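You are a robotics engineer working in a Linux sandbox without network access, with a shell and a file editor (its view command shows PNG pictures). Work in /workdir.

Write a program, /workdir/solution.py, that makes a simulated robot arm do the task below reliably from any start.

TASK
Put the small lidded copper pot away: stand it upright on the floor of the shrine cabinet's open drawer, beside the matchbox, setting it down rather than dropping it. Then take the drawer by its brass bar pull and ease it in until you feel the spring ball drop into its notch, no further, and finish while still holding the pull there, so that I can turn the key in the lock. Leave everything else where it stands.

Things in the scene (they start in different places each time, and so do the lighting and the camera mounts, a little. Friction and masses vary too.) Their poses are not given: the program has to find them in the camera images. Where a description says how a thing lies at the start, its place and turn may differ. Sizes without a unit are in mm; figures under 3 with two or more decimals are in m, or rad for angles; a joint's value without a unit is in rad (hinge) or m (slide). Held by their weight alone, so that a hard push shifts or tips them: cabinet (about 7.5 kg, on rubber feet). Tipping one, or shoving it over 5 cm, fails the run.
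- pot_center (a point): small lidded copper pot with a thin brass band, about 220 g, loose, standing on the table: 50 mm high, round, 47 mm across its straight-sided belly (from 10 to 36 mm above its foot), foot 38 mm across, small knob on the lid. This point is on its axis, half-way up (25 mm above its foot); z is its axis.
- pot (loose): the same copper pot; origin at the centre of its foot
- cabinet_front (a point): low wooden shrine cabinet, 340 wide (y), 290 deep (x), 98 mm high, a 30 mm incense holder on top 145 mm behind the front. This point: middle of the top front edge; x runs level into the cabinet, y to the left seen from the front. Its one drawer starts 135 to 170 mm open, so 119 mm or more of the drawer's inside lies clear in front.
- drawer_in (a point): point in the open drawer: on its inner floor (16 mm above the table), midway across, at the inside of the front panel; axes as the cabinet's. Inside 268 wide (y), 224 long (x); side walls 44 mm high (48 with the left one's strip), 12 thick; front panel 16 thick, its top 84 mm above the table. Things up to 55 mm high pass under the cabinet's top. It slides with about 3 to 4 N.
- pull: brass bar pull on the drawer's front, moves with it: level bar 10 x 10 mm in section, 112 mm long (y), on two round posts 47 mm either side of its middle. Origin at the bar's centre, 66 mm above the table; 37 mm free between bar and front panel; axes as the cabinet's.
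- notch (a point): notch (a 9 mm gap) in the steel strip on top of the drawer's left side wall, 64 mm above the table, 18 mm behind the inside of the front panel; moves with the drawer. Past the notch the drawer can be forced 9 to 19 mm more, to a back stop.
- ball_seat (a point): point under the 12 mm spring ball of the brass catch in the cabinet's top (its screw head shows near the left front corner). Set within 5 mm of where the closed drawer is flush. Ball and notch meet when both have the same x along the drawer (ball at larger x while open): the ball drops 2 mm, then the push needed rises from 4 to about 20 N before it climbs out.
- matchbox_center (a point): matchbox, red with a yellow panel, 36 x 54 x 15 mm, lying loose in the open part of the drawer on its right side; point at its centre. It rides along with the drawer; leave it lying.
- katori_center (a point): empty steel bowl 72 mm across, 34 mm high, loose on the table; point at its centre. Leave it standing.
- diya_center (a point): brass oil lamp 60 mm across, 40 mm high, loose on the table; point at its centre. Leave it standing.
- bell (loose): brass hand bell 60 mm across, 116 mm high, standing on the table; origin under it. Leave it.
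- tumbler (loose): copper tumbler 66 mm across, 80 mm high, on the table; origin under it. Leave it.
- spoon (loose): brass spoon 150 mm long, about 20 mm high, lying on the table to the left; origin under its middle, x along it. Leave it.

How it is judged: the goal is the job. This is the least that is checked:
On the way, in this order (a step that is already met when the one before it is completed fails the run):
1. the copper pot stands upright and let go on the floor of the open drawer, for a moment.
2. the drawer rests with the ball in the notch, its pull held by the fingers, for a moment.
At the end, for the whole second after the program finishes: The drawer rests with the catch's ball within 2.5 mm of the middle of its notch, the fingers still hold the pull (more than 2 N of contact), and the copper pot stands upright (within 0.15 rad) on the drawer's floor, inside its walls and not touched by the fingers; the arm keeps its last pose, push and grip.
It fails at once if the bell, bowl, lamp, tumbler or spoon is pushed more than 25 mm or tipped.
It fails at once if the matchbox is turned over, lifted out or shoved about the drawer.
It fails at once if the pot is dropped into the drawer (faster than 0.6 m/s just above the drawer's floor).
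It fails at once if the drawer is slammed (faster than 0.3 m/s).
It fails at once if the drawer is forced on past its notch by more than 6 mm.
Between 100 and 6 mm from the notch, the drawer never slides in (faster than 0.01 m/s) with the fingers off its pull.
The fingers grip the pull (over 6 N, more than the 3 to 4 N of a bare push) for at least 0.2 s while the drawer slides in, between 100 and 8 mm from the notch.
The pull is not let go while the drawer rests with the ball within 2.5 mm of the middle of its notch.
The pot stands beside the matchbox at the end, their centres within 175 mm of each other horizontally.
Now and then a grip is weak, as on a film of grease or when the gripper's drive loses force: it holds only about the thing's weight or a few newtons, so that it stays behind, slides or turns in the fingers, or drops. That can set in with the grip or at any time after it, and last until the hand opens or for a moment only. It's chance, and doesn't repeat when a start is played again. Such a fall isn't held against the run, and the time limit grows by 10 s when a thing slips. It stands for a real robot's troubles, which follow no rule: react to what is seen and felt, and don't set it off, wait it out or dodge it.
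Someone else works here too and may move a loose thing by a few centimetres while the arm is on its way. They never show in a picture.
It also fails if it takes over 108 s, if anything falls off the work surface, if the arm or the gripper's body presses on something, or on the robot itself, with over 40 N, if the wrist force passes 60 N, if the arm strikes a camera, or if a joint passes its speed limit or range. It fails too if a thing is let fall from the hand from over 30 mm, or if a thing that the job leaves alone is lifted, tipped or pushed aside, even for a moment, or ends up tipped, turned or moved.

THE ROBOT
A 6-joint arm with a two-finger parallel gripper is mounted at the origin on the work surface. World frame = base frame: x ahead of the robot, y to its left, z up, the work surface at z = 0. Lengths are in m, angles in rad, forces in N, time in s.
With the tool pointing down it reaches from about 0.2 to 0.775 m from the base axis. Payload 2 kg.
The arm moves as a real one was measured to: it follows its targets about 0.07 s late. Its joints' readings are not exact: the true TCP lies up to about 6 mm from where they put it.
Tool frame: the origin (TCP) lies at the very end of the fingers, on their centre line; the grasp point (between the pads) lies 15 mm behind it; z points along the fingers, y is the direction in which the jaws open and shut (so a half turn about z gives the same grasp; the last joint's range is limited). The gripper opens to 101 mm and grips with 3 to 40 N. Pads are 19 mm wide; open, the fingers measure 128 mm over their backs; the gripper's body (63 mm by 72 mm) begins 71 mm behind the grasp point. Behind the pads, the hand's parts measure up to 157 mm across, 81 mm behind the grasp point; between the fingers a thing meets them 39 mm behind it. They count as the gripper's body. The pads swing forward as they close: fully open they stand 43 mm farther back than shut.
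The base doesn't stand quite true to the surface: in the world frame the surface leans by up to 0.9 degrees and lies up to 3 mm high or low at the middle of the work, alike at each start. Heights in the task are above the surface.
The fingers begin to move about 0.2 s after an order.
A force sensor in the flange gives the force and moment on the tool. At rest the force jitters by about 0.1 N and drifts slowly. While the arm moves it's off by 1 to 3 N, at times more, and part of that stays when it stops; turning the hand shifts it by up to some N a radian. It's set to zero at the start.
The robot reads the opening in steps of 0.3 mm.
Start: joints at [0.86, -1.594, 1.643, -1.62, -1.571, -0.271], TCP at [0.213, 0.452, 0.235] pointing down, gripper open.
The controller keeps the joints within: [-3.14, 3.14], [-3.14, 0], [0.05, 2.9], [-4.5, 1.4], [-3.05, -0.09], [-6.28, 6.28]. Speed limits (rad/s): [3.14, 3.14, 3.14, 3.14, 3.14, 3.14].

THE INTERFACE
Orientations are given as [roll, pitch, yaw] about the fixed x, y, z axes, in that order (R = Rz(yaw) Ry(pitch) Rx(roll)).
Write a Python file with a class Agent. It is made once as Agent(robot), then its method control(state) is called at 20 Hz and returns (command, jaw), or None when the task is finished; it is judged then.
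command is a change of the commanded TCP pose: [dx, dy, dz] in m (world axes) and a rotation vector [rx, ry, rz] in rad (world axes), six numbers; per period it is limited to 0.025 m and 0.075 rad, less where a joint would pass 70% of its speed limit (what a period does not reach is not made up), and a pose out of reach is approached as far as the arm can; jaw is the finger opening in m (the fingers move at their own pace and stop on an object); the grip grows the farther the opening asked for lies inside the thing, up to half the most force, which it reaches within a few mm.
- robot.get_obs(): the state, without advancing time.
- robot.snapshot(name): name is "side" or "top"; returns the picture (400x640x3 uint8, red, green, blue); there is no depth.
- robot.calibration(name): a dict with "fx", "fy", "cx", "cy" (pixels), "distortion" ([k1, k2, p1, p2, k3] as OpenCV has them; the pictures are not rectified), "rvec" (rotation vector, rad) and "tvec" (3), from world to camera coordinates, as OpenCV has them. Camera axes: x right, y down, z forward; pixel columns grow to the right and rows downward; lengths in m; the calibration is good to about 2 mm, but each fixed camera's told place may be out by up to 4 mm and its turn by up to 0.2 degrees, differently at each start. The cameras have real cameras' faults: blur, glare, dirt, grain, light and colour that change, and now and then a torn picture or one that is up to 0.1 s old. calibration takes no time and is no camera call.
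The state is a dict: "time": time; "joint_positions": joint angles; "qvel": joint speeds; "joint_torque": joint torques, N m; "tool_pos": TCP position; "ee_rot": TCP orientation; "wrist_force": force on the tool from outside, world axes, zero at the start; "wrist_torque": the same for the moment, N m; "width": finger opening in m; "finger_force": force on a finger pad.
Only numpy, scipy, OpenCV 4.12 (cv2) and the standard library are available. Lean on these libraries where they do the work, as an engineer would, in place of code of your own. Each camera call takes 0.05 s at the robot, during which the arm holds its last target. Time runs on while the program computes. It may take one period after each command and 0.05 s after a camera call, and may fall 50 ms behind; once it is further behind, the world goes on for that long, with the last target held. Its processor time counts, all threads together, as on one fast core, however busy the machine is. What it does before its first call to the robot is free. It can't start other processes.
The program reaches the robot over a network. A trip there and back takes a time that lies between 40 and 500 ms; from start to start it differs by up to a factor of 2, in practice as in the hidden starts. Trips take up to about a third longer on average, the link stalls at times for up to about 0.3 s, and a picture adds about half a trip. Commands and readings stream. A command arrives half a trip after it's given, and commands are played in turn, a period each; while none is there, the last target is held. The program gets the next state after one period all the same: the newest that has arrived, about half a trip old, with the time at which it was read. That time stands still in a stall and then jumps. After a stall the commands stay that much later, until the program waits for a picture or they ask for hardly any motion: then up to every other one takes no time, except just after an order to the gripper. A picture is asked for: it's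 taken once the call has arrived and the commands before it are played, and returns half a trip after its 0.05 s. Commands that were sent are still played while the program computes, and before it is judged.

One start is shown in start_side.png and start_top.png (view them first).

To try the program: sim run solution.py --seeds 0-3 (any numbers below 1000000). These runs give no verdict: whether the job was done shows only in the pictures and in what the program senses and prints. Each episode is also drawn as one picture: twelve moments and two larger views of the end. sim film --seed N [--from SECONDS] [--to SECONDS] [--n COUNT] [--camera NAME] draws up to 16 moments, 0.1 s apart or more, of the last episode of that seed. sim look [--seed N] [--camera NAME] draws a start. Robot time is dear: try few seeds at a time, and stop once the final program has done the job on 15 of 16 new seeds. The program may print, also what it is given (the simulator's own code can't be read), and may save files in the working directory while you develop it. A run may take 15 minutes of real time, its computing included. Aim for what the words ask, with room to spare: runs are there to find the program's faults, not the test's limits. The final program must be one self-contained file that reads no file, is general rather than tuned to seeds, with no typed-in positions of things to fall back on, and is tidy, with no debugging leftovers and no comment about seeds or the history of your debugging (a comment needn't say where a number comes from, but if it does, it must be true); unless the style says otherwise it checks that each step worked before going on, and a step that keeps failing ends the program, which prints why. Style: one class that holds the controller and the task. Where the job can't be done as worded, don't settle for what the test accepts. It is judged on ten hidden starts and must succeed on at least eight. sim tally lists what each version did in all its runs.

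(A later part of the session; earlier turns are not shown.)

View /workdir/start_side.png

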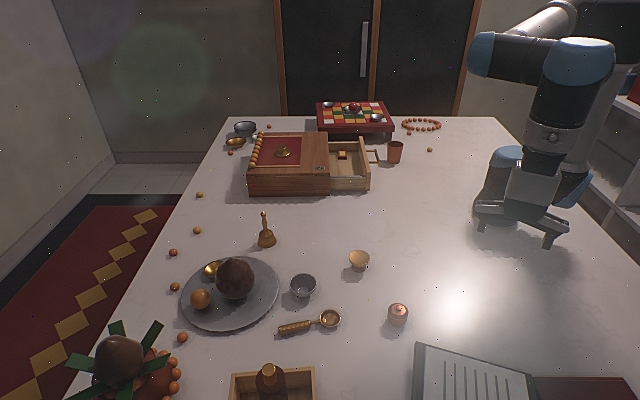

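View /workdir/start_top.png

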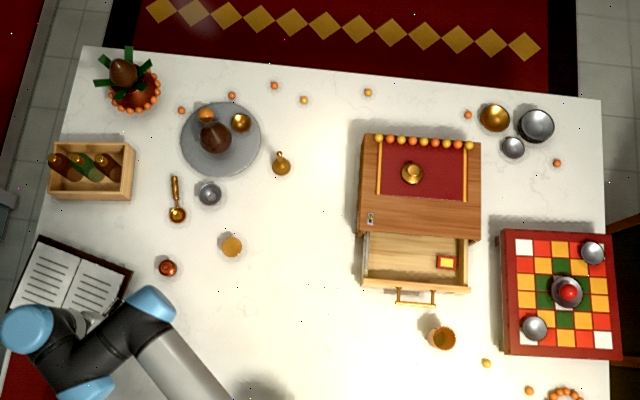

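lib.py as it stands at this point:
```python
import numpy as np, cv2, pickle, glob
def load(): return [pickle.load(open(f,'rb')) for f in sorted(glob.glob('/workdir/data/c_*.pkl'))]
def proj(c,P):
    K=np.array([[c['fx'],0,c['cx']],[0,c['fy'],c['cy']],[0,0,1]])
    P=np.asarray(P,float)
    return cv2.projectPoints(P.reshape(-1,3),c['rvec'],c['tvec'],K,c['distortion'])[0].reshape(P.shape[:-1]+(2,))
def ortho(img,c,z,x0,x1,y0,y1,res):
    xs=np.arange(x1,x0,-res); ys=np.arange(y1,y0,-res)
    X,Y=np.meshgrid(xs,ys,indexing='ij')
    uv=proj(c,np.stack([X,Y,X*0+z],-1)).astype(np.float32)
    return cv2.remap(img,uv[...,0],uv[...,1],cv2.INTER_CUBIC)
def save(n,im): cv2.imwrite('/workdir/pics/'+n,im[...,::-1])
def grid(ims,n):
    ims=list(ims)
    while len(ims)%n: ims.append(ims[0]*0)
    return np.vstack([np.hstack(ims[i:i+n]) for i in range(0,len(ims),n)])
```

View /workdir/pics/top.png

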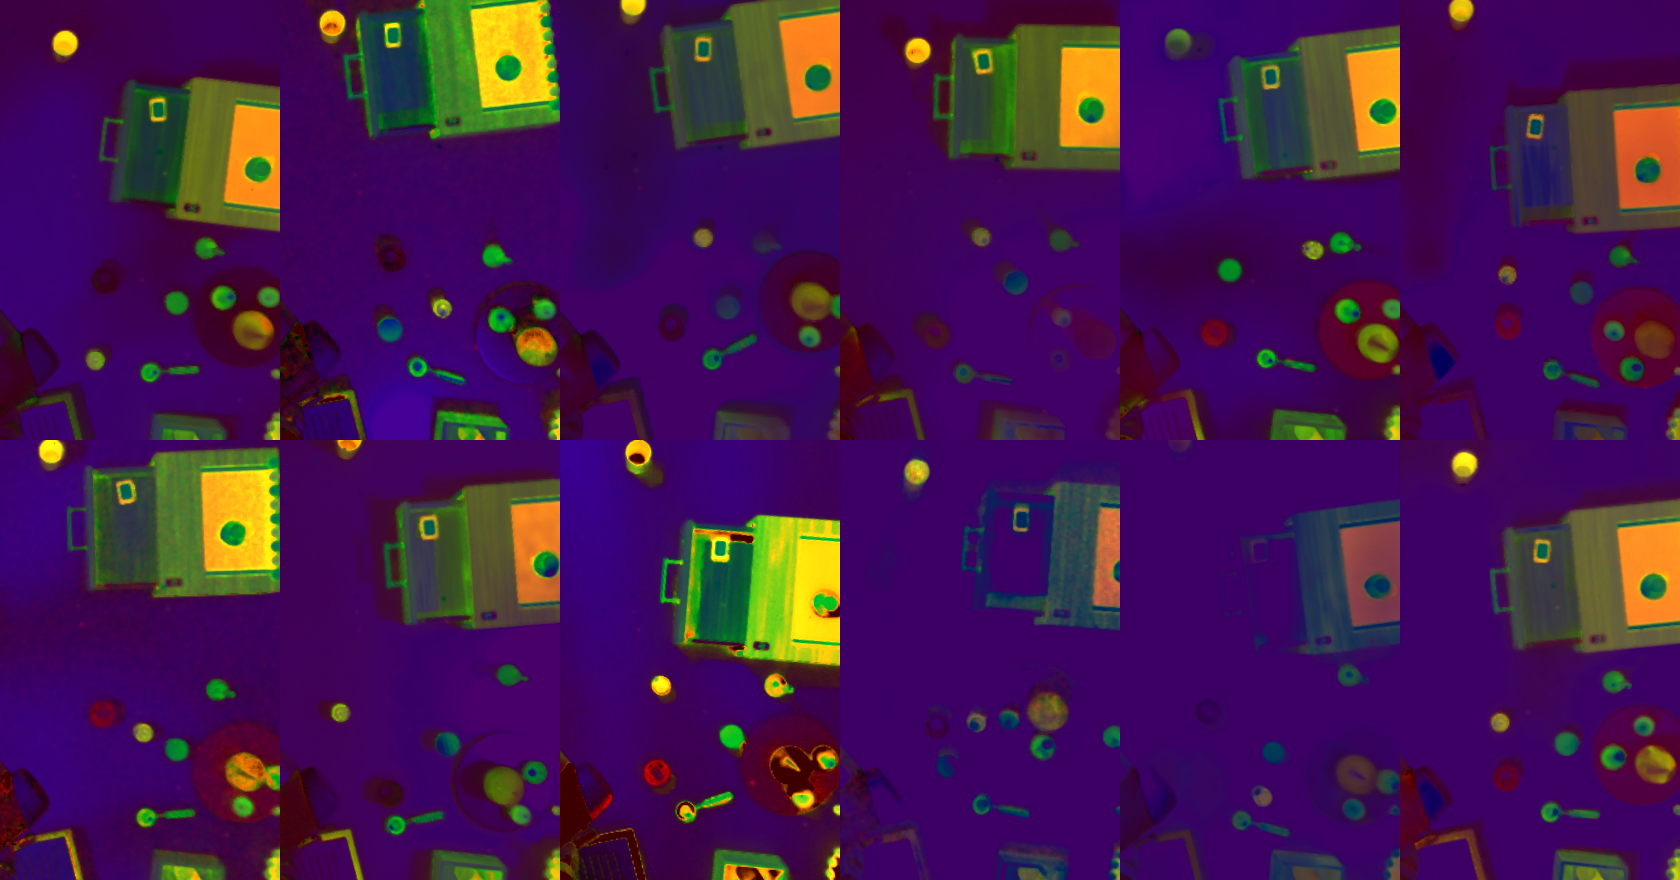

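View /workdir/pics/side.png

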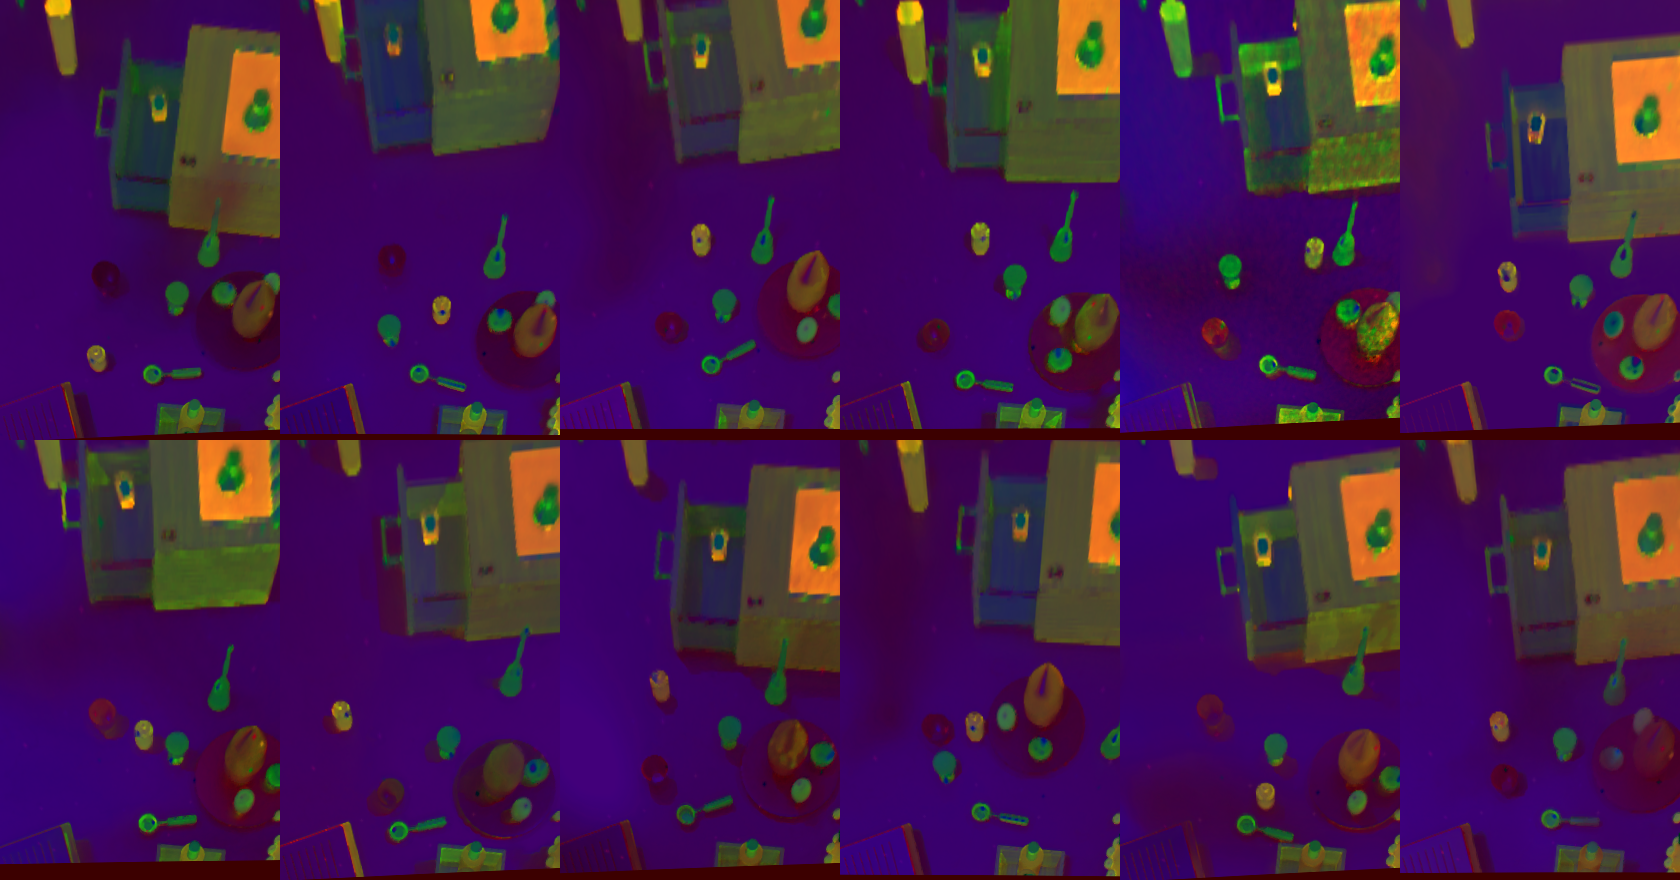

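```bash
cd /workdir; cat > solution.py <<'E'
"""Put the copper pot into the shrine cabinet's drawer and ease the drawer into its catch."""
import cv2
import numpy as np
from scipy import ndimage, optimize
from scipy.spatial.transform import Rotation

CAMERAS = ("top", "side")
RED, WARM, COPPER, LIGHT = range(4)  # channels of a view

# The things, in m. Cabinet frame: on the table, under the middle of the top front edge.
POT_PROFILE = ((0.019, 0.0), (0.0235, 0.010), (0.0235, 0.036), (0.020, 0.042), (0.005, 0.050))
POT_WIDTH, POT_MIDDLE = 0.047, 0.025
CABINET_TOP, CABINET_DEPTH, CABINET_HALF = 0.098, 0.290, 0.170
CLOTH_FRONT, CLOTH_BACK, CLOTH_HALF = 0.105, 0.265, 0.118
PANEL_TOP, PANEL_THICK, DRAWER_FLOOR, DRAWER_HALF = 0.084, 0.016, 0.016, 0.134
BAR_HEIGHT, BAR_AHEAD, BAR_THICK = 0.066, 0.042, 0.010


class Agent:
    def __init__(self, robot):
        self.robot = robot
        self.cameras = {name: self.read_camera(name) for name in CAMERAS}

    # ------------------------------------------------------------------ cameras

    def read_camera(self, name):
        c = dict(self.robot.calibration(name))
        c["K"] = np.array([[c["fx"], 0, c["cx"]], [0, c["fy"], c["cy"]], [0, 0, 1.0]])
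        for key in ("rvec", "tvec", "distortion"):
            c[key] = np.asarray(c[key], float)
        c["R"] = cv2.Rodrigues(c["rvec"])[0]
        return c

    def project(self, name, points):
        c = self.cameras[name]
        points = np.asarray(points, float)
        pixels = cv2.projectPoints(points.reshape(-1, 3), c["rvec"], c["tvec"], c["K"], c["distortion"])[0]
        return pixels.reshape(points.shape[:-1] + (2,))

    def plan_view(self, name, image, corner, step, size, yaw=0.0):
        """Resample an image on a level grid: columns run along x, rows along y, turned by yaw."""
        c = self.cameras[name]
        axes = c["R"] @ Rotation.from_euler("z", yaw).as_matrix()[:, :2] * step
        grid_to_camera = np.column_stack([axes, c["R"] @ corner + c["tvec"]])
        maps = cv2.initUndistortRectifyMap(c["K"], c["distortion"], np.linalg.inv(grid_to_camera),
                                           np.eye(3), size, cv2.CV_32FC1)
        return cv2.remap(image, *maps, cv2.INTER_LINEAR)

    def look(self, name, count):
        """Colour ratios against the white table, which shadows and exposure hardly change."""
        shots = [self.robot.snapshot(name) for _ in range(count)]
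        if count == 3:  # their median is free of a torn picture
            a, b, c = shots
            shots = [cv2.max(cv2.min(a, b), cv2.min(cv2.max(a, b), c))]
        image = shots[-1]
        smooth = cv2.medianBlur(image, 3)
        dead = cv2.absdiff(image, smooth).max(axis=2) > 70
        image = np.where(dead[..., None], smooth, image).astype(np.float32)
        image = cv2.GaussianBlur(image, (0, 0), 0.6)
        table = self.plan_view(name, image, [0.3, -0.3, 0.0], 0.01, (55, 85)).reshape(-1, 3)
        brightness = table.sum(axis=1)
        white = np.median(table[brightness >= np.median(brightness)], axis=0)
        r, g, b = cv2.split(image / np.maximum(white, 1.0))
        total = r + g + b + 0.25
        copper = np.minimum(r - 1.6 * g + 0.6 * b, r - b)
        return cv2.merge([(r - g) / total, (r - b) / total, copper / total, (r + g + b) / 3])

    @staticmethod
    def sample(view, pixels, channel):
        return ndimage.map_coordinates(view[..., channel], [pixels[..., 1], pixels[..., 0]],
                                       order=1, mode="nearest")

    @staticmethod
    def to_world(cabinet, points):
        """Cabinet-frame points in the world; cabinet is (x, y, z, yaw)."""
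        return np.asarray(points, float) @ Rotation.from_euler("z", cabinet[3]).as_matrix().T + cabinet[:3]

    @staticmethod
    def climb(score, start, step):
        """The nearest maximum of a score."""
        simplex = np.vstack([start, np.asarray(start) + np.diag(step)])
        return optimize.minimize(lambda p: -score(p), start, method="Nelder-Mead",
                                 options={"initial_simplex": simplex, "xatol": 2e-4, "fatol": 1e-2}).x

    # ------------------------------------------------------------------ finding things

    def find_cabinet(self, views):
        """(x, y, z, yaw) of the cabinet: a match of its top, refined on its edges."""
        step, corner = 0.005, np.array([0.35, -0.65, CABINET_TOP])
        plans = [self.plan_view(n, views[n], corner, step, (150, 210))[..., :2].copy() for n in CAMERAS]
        grid = np.stack(np.meshgrid(*[np.arange(-42, 43) * step] * 2), axis=-1)
        best = (-1.0, None)
        for yaw in np.radians(np.arange(-30, 31, 3)):
            local = grid @ Rotation.from_euler("z", yaw).as_matrix()[:2, :2]
            x, y = local[..., 0] + CABINET_DEPTH / 2, np.abs(local[..., 1])
            model = np.zeros(x.shape + (2,), np.float32)
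            model[(x < 0) & (y < 0.15)] = 0.05, 0.15
            model[(x > 0) & (x < CABINET_DEPTH) & (y < CABINET_HALF)] = 0.18, 0.28
            model[(x > CLOTH_FRONT) & (x < CLOTH_BACK) & (y < CLOTH_HALF)] = 0.45, 0.45
            match = sum(cv2.matchTemplate(p, model, cv2.TM_CCOEFF_NORMED) for p in plans) / 2
            _, score, _, cell = cv2.minMaxLoc(match)
            if score > best[0]:
                middle = np.array([*(corner[:2] + (np.array(cell) + 42) * step), 0.0, yaw])
                best = score, np.append(self.to_world(middle, [-CABINET_DEPTH / 2, 0, 0]), yaw)
        self.q = [best[0]]
        if best[0] < 0.45:
            return None

        edges = [((CLOTH_FRONT, -0.11), (CLOTH_FRONT, 0.11), (1, 0)),
                 ((0.0, -0.12), (0.0, 0.12), (1, 0)),
                 ((0.115, CLOTH_HALF), (0.25, CLOTH_HALF), (0, -1)),
                 ((0.115, -CLOTH_HALF), (0.25, -CLOTH_HALF), (0, 1))]
        pairs = np.array([self.edge((*a, CABINET_TOP), (*b, CABINET_TOP), (*n, 0)) for a, b, n in edges])

        def score(cabinet):
            points = self.to_world(cabinet, pairs)
            contrast = [self.contrast(n, views[n], points, RED) for n in CAMERAS]
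            return np.sqrt(np.maximum(contrast, 0) + 1e-3).sum() - (cabinet[2] / 0.04) ** 2

        return self.climb(score, best[1], [0.003, 0.003, 0.003, 0.015])

    @staticmethod
    def edge(start, end, inward):
        """Points just inside and just outside a straight edge."""
        line = np.linspace(start, end, 24)
        return np.array([line + 0.003 * np.array(inward), line - 0.003 * np.array(inward)])

    def contrast(self, name, view, pairs, channel):
        """Mean step in a channel across each of some edges."""
        values = self.sample(view, self.project(name, pairs), channel).mean(axis=-1)
        return values[..., 0] - values[..., 1]

    def find_opening(self, views, cabinet):
        """How far the drawer stands out, from the edges of its pull and its front panel."""
        near, far = -BAR_AHEAD - BAR_THICK / 2, -BAR_AHEAD + BAR_THICK / 2
        bar = [self.edge((near, -0.05, BAR_HEIGHT), (near, 0.05, BAR_HEIGHT), (1, 0, 0)),
               self.edge((far, -0.035, BAR_HEIGHT), (far, 0.035, BAR_HEIGHT), (-1, 0, 0))]
        outline = {"top": bar + [self.edge((0, 0.06, 0.010), (0, 0.14, 0.010), (1, 0, 0))],
                   "side": bar + [self.edge((0, 0.148, 0.015), (0, 0.148, 0.075), (1, 0, 0))]}
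        openings = np.arange(0.110, 0.195, 0.001)
        slide = np.outer(openings, [-1, 0, 0])[:, None, None, None]
        score = 0
        self.op=[]
        for name, view in views.items():
            contrast = self.contrast(name, view, self.to_world(cabinet, outline[name] + slide), WARM)
            score = score + contrast
            self.op.append(openings[contrast.argmax(0)])
        best = score.sum(axis=1).argmax()
        self.q.append(score[best])
        return openings[best] if score[best].sum() > 0.06 else None

    def find_matchbox(self, views, cabinet, opening):
        """The matchbox's centre in the cabinet frame: the red patch on the drawer's floor."""
        step = 0.002
        corner = np.array([PANEL_THICK - opening, -DRAWER_HALF, DRAWER_FLOOR + 0.012])
        size = int(-corner[0] / step), int(DRAWER_HALF / step)
        score = 0
        for name, view in views.items():
            plan = self.plan_view(name, view, self.to_world(cabinet, corner), step, size, cabinet[3])
            red = plan[..., COPPER] - np.median(plan[..., COPPER])
            score = score + cv2.blur(red, (18, 27), borderType=cv2.BORDER_CONSTANT)
        _, peak, _, cell = cv2.minMaxLoc(score)
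        self.q.append(peak)
        return corner[:2] + np.array(cell) * step if peak > 0.03 else None

    def pot_outline(self, name, foot):
        """The convex outline, in pixels, of the pot standing at a point."""
        turn = np.linspace(0, 2 * np.pi, 32, endpoint=False)
        rings = [np.column_stack([r * np.cos(turn), r * np.sin(turn), z + 0 * turn]) for r, z in POT_PROFILE]
        return cv2.convexHull(self.project(name, np.vstack(rings) + foot).astype(np.float32))[:, 0]

    def spot_pot(self, views, centre, reach, allowed=None):
        """Rough place of the best pot-sized copper patch within reach of a point, and its strength."""
        step = 0.003
        cells = int(reach / step)
        span = np.arange(-cells - 16, cells + 17) * step
        corner = np.array(centre) + [span[0], span[0], POT_MIDDLE]
        strength = 1.0
        for name, view in views.items():
            plan = self.plan_view(name, view, corner, step, (len(span),) * 2)[..., COPPER].clip(0)
            long = 1.0 if name == "top" else 1.5  # seen aslant, the pot is drawn out
            x, y = np.meshgrid(np.arange(-13, 14) * step, np.arange(-19, 20) * step / long)
            radius = np.hypot(x, y)
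            disc, ring = radius < 0.021, (radius > 0.027) & (radius < 0.038)
            response = cv2.filter2D(plan, -1, disc / disc.sum() - 2 * ring / ring.sum())
            strength = strength * response.clip(0) ** (1 / len(views))
        feet = np.stack([*np.meshgrid(span, span), np.zeros((len(span),) * 2)], axis=-1) + centre
        inside = np.abs(feet - centre).max(axis=-1) <= reach
        if allowed is not None:
            inside &= allowed(feet)
        cell = np.unravel_index(np.argmax(strength * inside), strength.shape)
        return feet[cell], strength[cell]

    def fit_pot(self, name, view, foot):
        """The pixel of the pot's middle, from fitting its outline near a rough place."""
        outline = self.pot_outline(name, foot)
        closed = np.vstack([outline, outline[:1]])
        length = np.append(0, np.cumsum(np.linalg.norm(np.diff(closed, axis=0), axis=1)))
        even = np.linspace(0, length[-1], 48, endpoint=False)
        outline = np.column_stack([np.interp(even, length, closed[:, i]) for i in range(2)])
        outward = outline - outline.mean(axis=0)
        outward /= np.linalg.norm(outward, axis=1, keepdims=True)
        pairs = np.array([outline - outward, outline + outward])
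        shifts = np.stack(np.meshgrid(*[np.arange(-4, 4.01, 0.2)] * 2), axis=-1).reshape(-1, 2)
        red = self.sample(view, pairs + shifts[:, None, None], RED)
        best = np.sqrt(np.maximum(red[:, 0] - red[:, 1], 0) + 0.01).mean(axis=1).argmax()
        return self.project(name, foot + [0, 0, POT_MIDDLE]) + shifts[best]

    def locate_pot(self, views, foot, play):
        """The pot's foot from its fitted outlines; play is how far its height may be from the given one."""
        pixels = {name: self.fit_pot(name, view, foot) for name, view in views.items()}

        def misfit(p):
            errors = [self.project(name, p + [0, 0, POT_MIDDLE]) - seen for name, seen in pixels.items()]
            return np.append(errors, (p[2] - foot[2]) / play)

        return optimize.least_squares(misfit, foot).x
E
cat > t1.py <<'E'
from lib import *
import time, solution as S
cv2.setNumThreads(1)
np.set_printoptions(precision=4,suppress=True,linewidth=200)
class R:
    def __init__(s,d): s.d=d; s.i=0
    def calibration(s,n): return s.d['cal'][n]
    def snapshot(s,n): s.i+=1; return s.d[n][s.i%3]
A=[];B=[];C=[]
for d in load():
    a=S.Agent(R(d)); t=time.time()
    v={n:a.look(n,3) for n in S.CAMERAS}; t1=time.time()
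    cab=a.find_cabinet(v); t2=time.time()
    op=a.find_opening(v,cab); mb=a.find_matchbox(v,cab,op); t3=time.time()
    f,s=a.spot_pot(v,np.array([.52,.3,0]),.3,lambda p:p[...,1]>cab[1]+.18)
    f2,s2=a.spot_pot(v,np.array([.52,.3,0]),.3,lambda p:(p[...,1]>cab[1]+.18)&(np.linalg.norm(p-f,axis=-1)>.04))
    p=a.locate_pot(v,f,1)
    print(cab,round(op,3),mb,a.q,*a.op,'\n   ',p,s.round(3),s2.round(3),f2,np.diff([t,t1,t2,t3,time.time()]).round(2))
    A.append(a.plan_view('top',d['top'][0],a.to_world(cab,[-.25,-.2,.098]),.001,(570,400),cab[3]))
    B.append(a.plan_view('side',d['side'][0],a.to_world(cab,[-.25,-.2,.098]),.001,(570,400),cab[3]))
    for n in S.CAMERAS:
        o=a.pot_outline(n,p); c=o.mean(0).astype(int)-16
        im=cv2.resize(d[n][0][c[1]:c[1]+32,c[0]:c[0]+32],None,fx=8,fy=8,interpolation=cv2.INTER_CUBIC)
        cv2.polylines(im,[((o-c+.5)*8).astype(np.int32)],True,(0,255,0)); C.append(im)
M=[cv2.resize(np.mean(X,0).astype(np.uint8),None,fx=2,fy=2) for X in(A,B)]
for m in M:
    for x in(0,.105,.29): m[::6,int((x+.25)*2000)+1]=(0,255,0)
    for y in(-.17,-.118,.118,.17): m[int((y+.2)*2000)+1,::6]=(0,255,0)
save('a.png',np.vstack(M)); save('b.png',grid(C,6))
E
python3 t1.py
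```

View /workdir/pics/a.png

View /workdir/pics/b.png

```text
[ 0.6407 -0.0761 -0.0026  0.1261] 0.148 [-0.058 -0.094] [0.8920236825942993, array([0.2629, 0.2603, 0.1008], dtype=float32), 0.21065384149551392] [0.148 0.15  0.149] [0.146 0.148 0.144] 
    [0.4396 0.4461 0.002 ] 0.113 0.018 [0.748 0.294 0.   ] [0.06 0.21 0.01 0.09]
[ 0.5585 -0.2693  0.0005 -0.1334] 0.153 [-0.065 -0.064] [0.8196790814399719, array([0.1803, 0.2017, 0.1914], dtype=float32), 0.16653326153755188] [0.154 0.152 0.154] [0.184 0.149 0.156] 
    [ 0.6035  0.3192 -0.0033] 0.139 0.029 [0.376 0.54  0.   ] [0.05 0.21 0.01 0.07]
[ 0.6252 -0.2477  0.0023 -0.1233] 0.158 [-0.064 -0.05 ] [0.8209823369979858, array([0.2537, 0.2026, 0.1004], dtype=float32), 0.1877356767654419] [0.157 0.156 0.155] [0.159 0.161 0.163] 
    [ 0.554   0.1439 -0.0009] 0.117 0.023 [0.817 0.384 0.   ] [0.05 0.21 0.01 0.07]
[ 0.6131 -0.1959  0.0079  0.0187] 0.138 [-0.058 -0.062] [0.8527401685714722, array([0.2303, 0.2549, 0.1286], dtype=float32), 0.19194771349430084] [0.139 0.137 0.14 ] [0.137 0.138 0.143] 
    [ 0.5509  0.1414 -0.0011] 0.091 0.02 [0.748 0.333 0.   ] [0.04 0.2  0.01 0.07]
[ 0.6491 -0.1719  0.0001 -0.1137] 0.156 [-0.06  -0.062] [0.8524163365364075, array([0.2559, 0.3258, 0.1833], dtype=float32), 0.2092961072921753] [0.162 0.16  0.16 ] [0.154 0.156 0.153] 
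    [ 0.6835  0.1746 -0.0052] 0.125 0.02 [0.37  0.543 0.   ] [0.04 0.19 0.01 0.07]
[ 0.6079 -0.0397  0.003  -0.0622] 0.139 [-0.067 -0.062] [0.9015379548072815, array([0.2182, 0.2414, 0.1311], dtype=float32), 0.11603473126888275] [0.141 0.141 0.139] [0.138 0.139 0.138] 
    [ 0.4673  0.2361 -0.002 ] 0.096 0.016 [0.388 0.591 0.   ] [0.04 0.2  0.01 0.08]
[ 0.5766 -0.228   0.005  -0.032 ] 0.164 [-0.058 -0.058] [0.861217737197876, array([0.2828, 0.3214, 0.1209], dtype=float32), 0.16514697670936584] [0.165 0.166 0.141] [0.162 0.164 0.163] 
    [ 0.5574  0.2807 -0.0038] 0.125 0.028 [0.565 0.498 0.   ] [0.05 0.21 0.01 0.07]
[ 0.6487 -0.1454  0.0064 -0.0784] 0.146 [-0.068 -0.052] [0.8349848985671997, array([0.1659, 0.1619, 0.1353], dtype=float32), 0.1674310564994812] [0.149 0.145 0.15 ] [0.144 0.144 0.148] 
    [ 0.3519  0.231  -0.0055] 0.11 0.035 [0.364 0.54  0.   ] [0.04 0.22 0.01 0.07]
[ 0.6516 -0.0795  0.0087  0.0746] 0.159 [-0.061 -0.094] [0.8599437475204468, array([0.3244, 0.4235, 0.1361], dtype=float32), 0.2811523675918579] [0.158 0.159 0.133] [0.156 0.158 0.159] 
    [0.4501 0.1637 0.0034] 0.194 0.059 [0.808 0.444 0.   ] [0.04 0.21 0.01 0.08]
[ 0.7008 -0.1591 -0.0022  0.0794] 0.157 [-0.055 -0.048] [0.8494170904159546, array([0.2511, 0.2205, 0.1133], dtype=float32), 0.1332964450120926] [0.157 0.156 0.156] [0.156 0.157 0.158] 
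    [ 0.5376  0.257  -0.0059] 0.051 0.02 [0.622 0.237 0.   ] [0.04 0.2  0.01 0.07]
[ 0.6291 -0.0838  0.0068 -0.139 ] 0.133 [-0.061 -0.06 ] [0.7816897630691528, array([0.142 , 0.1436, 0.1472], dtype=float32), 0.10435090214014053] [0.11  0.11  0.111] [0.132 0.133 0.133] 
    [ 0.559   0.4381 -0.0008] 0.09 0.008 [0.607 0.588 0.   ] [0.04 0.22 0.01 0.08]
[ 0.6224 -0.0902  0.0001 -0.1009] 0.152 [-0.062 -0.052] [0.8944250345230103, array([0.2592, 0.2549, 0.1521], dtype=float32), 0.12350597232580185] [0.153 0.152 0.152] [0.152 0.151 0.152] 
    [ 0.4481  0.2558 -0.0068] 0.118 0.02 [0.808 0.258 0.   ] [0.04 0.21 0.01 0.07]
```

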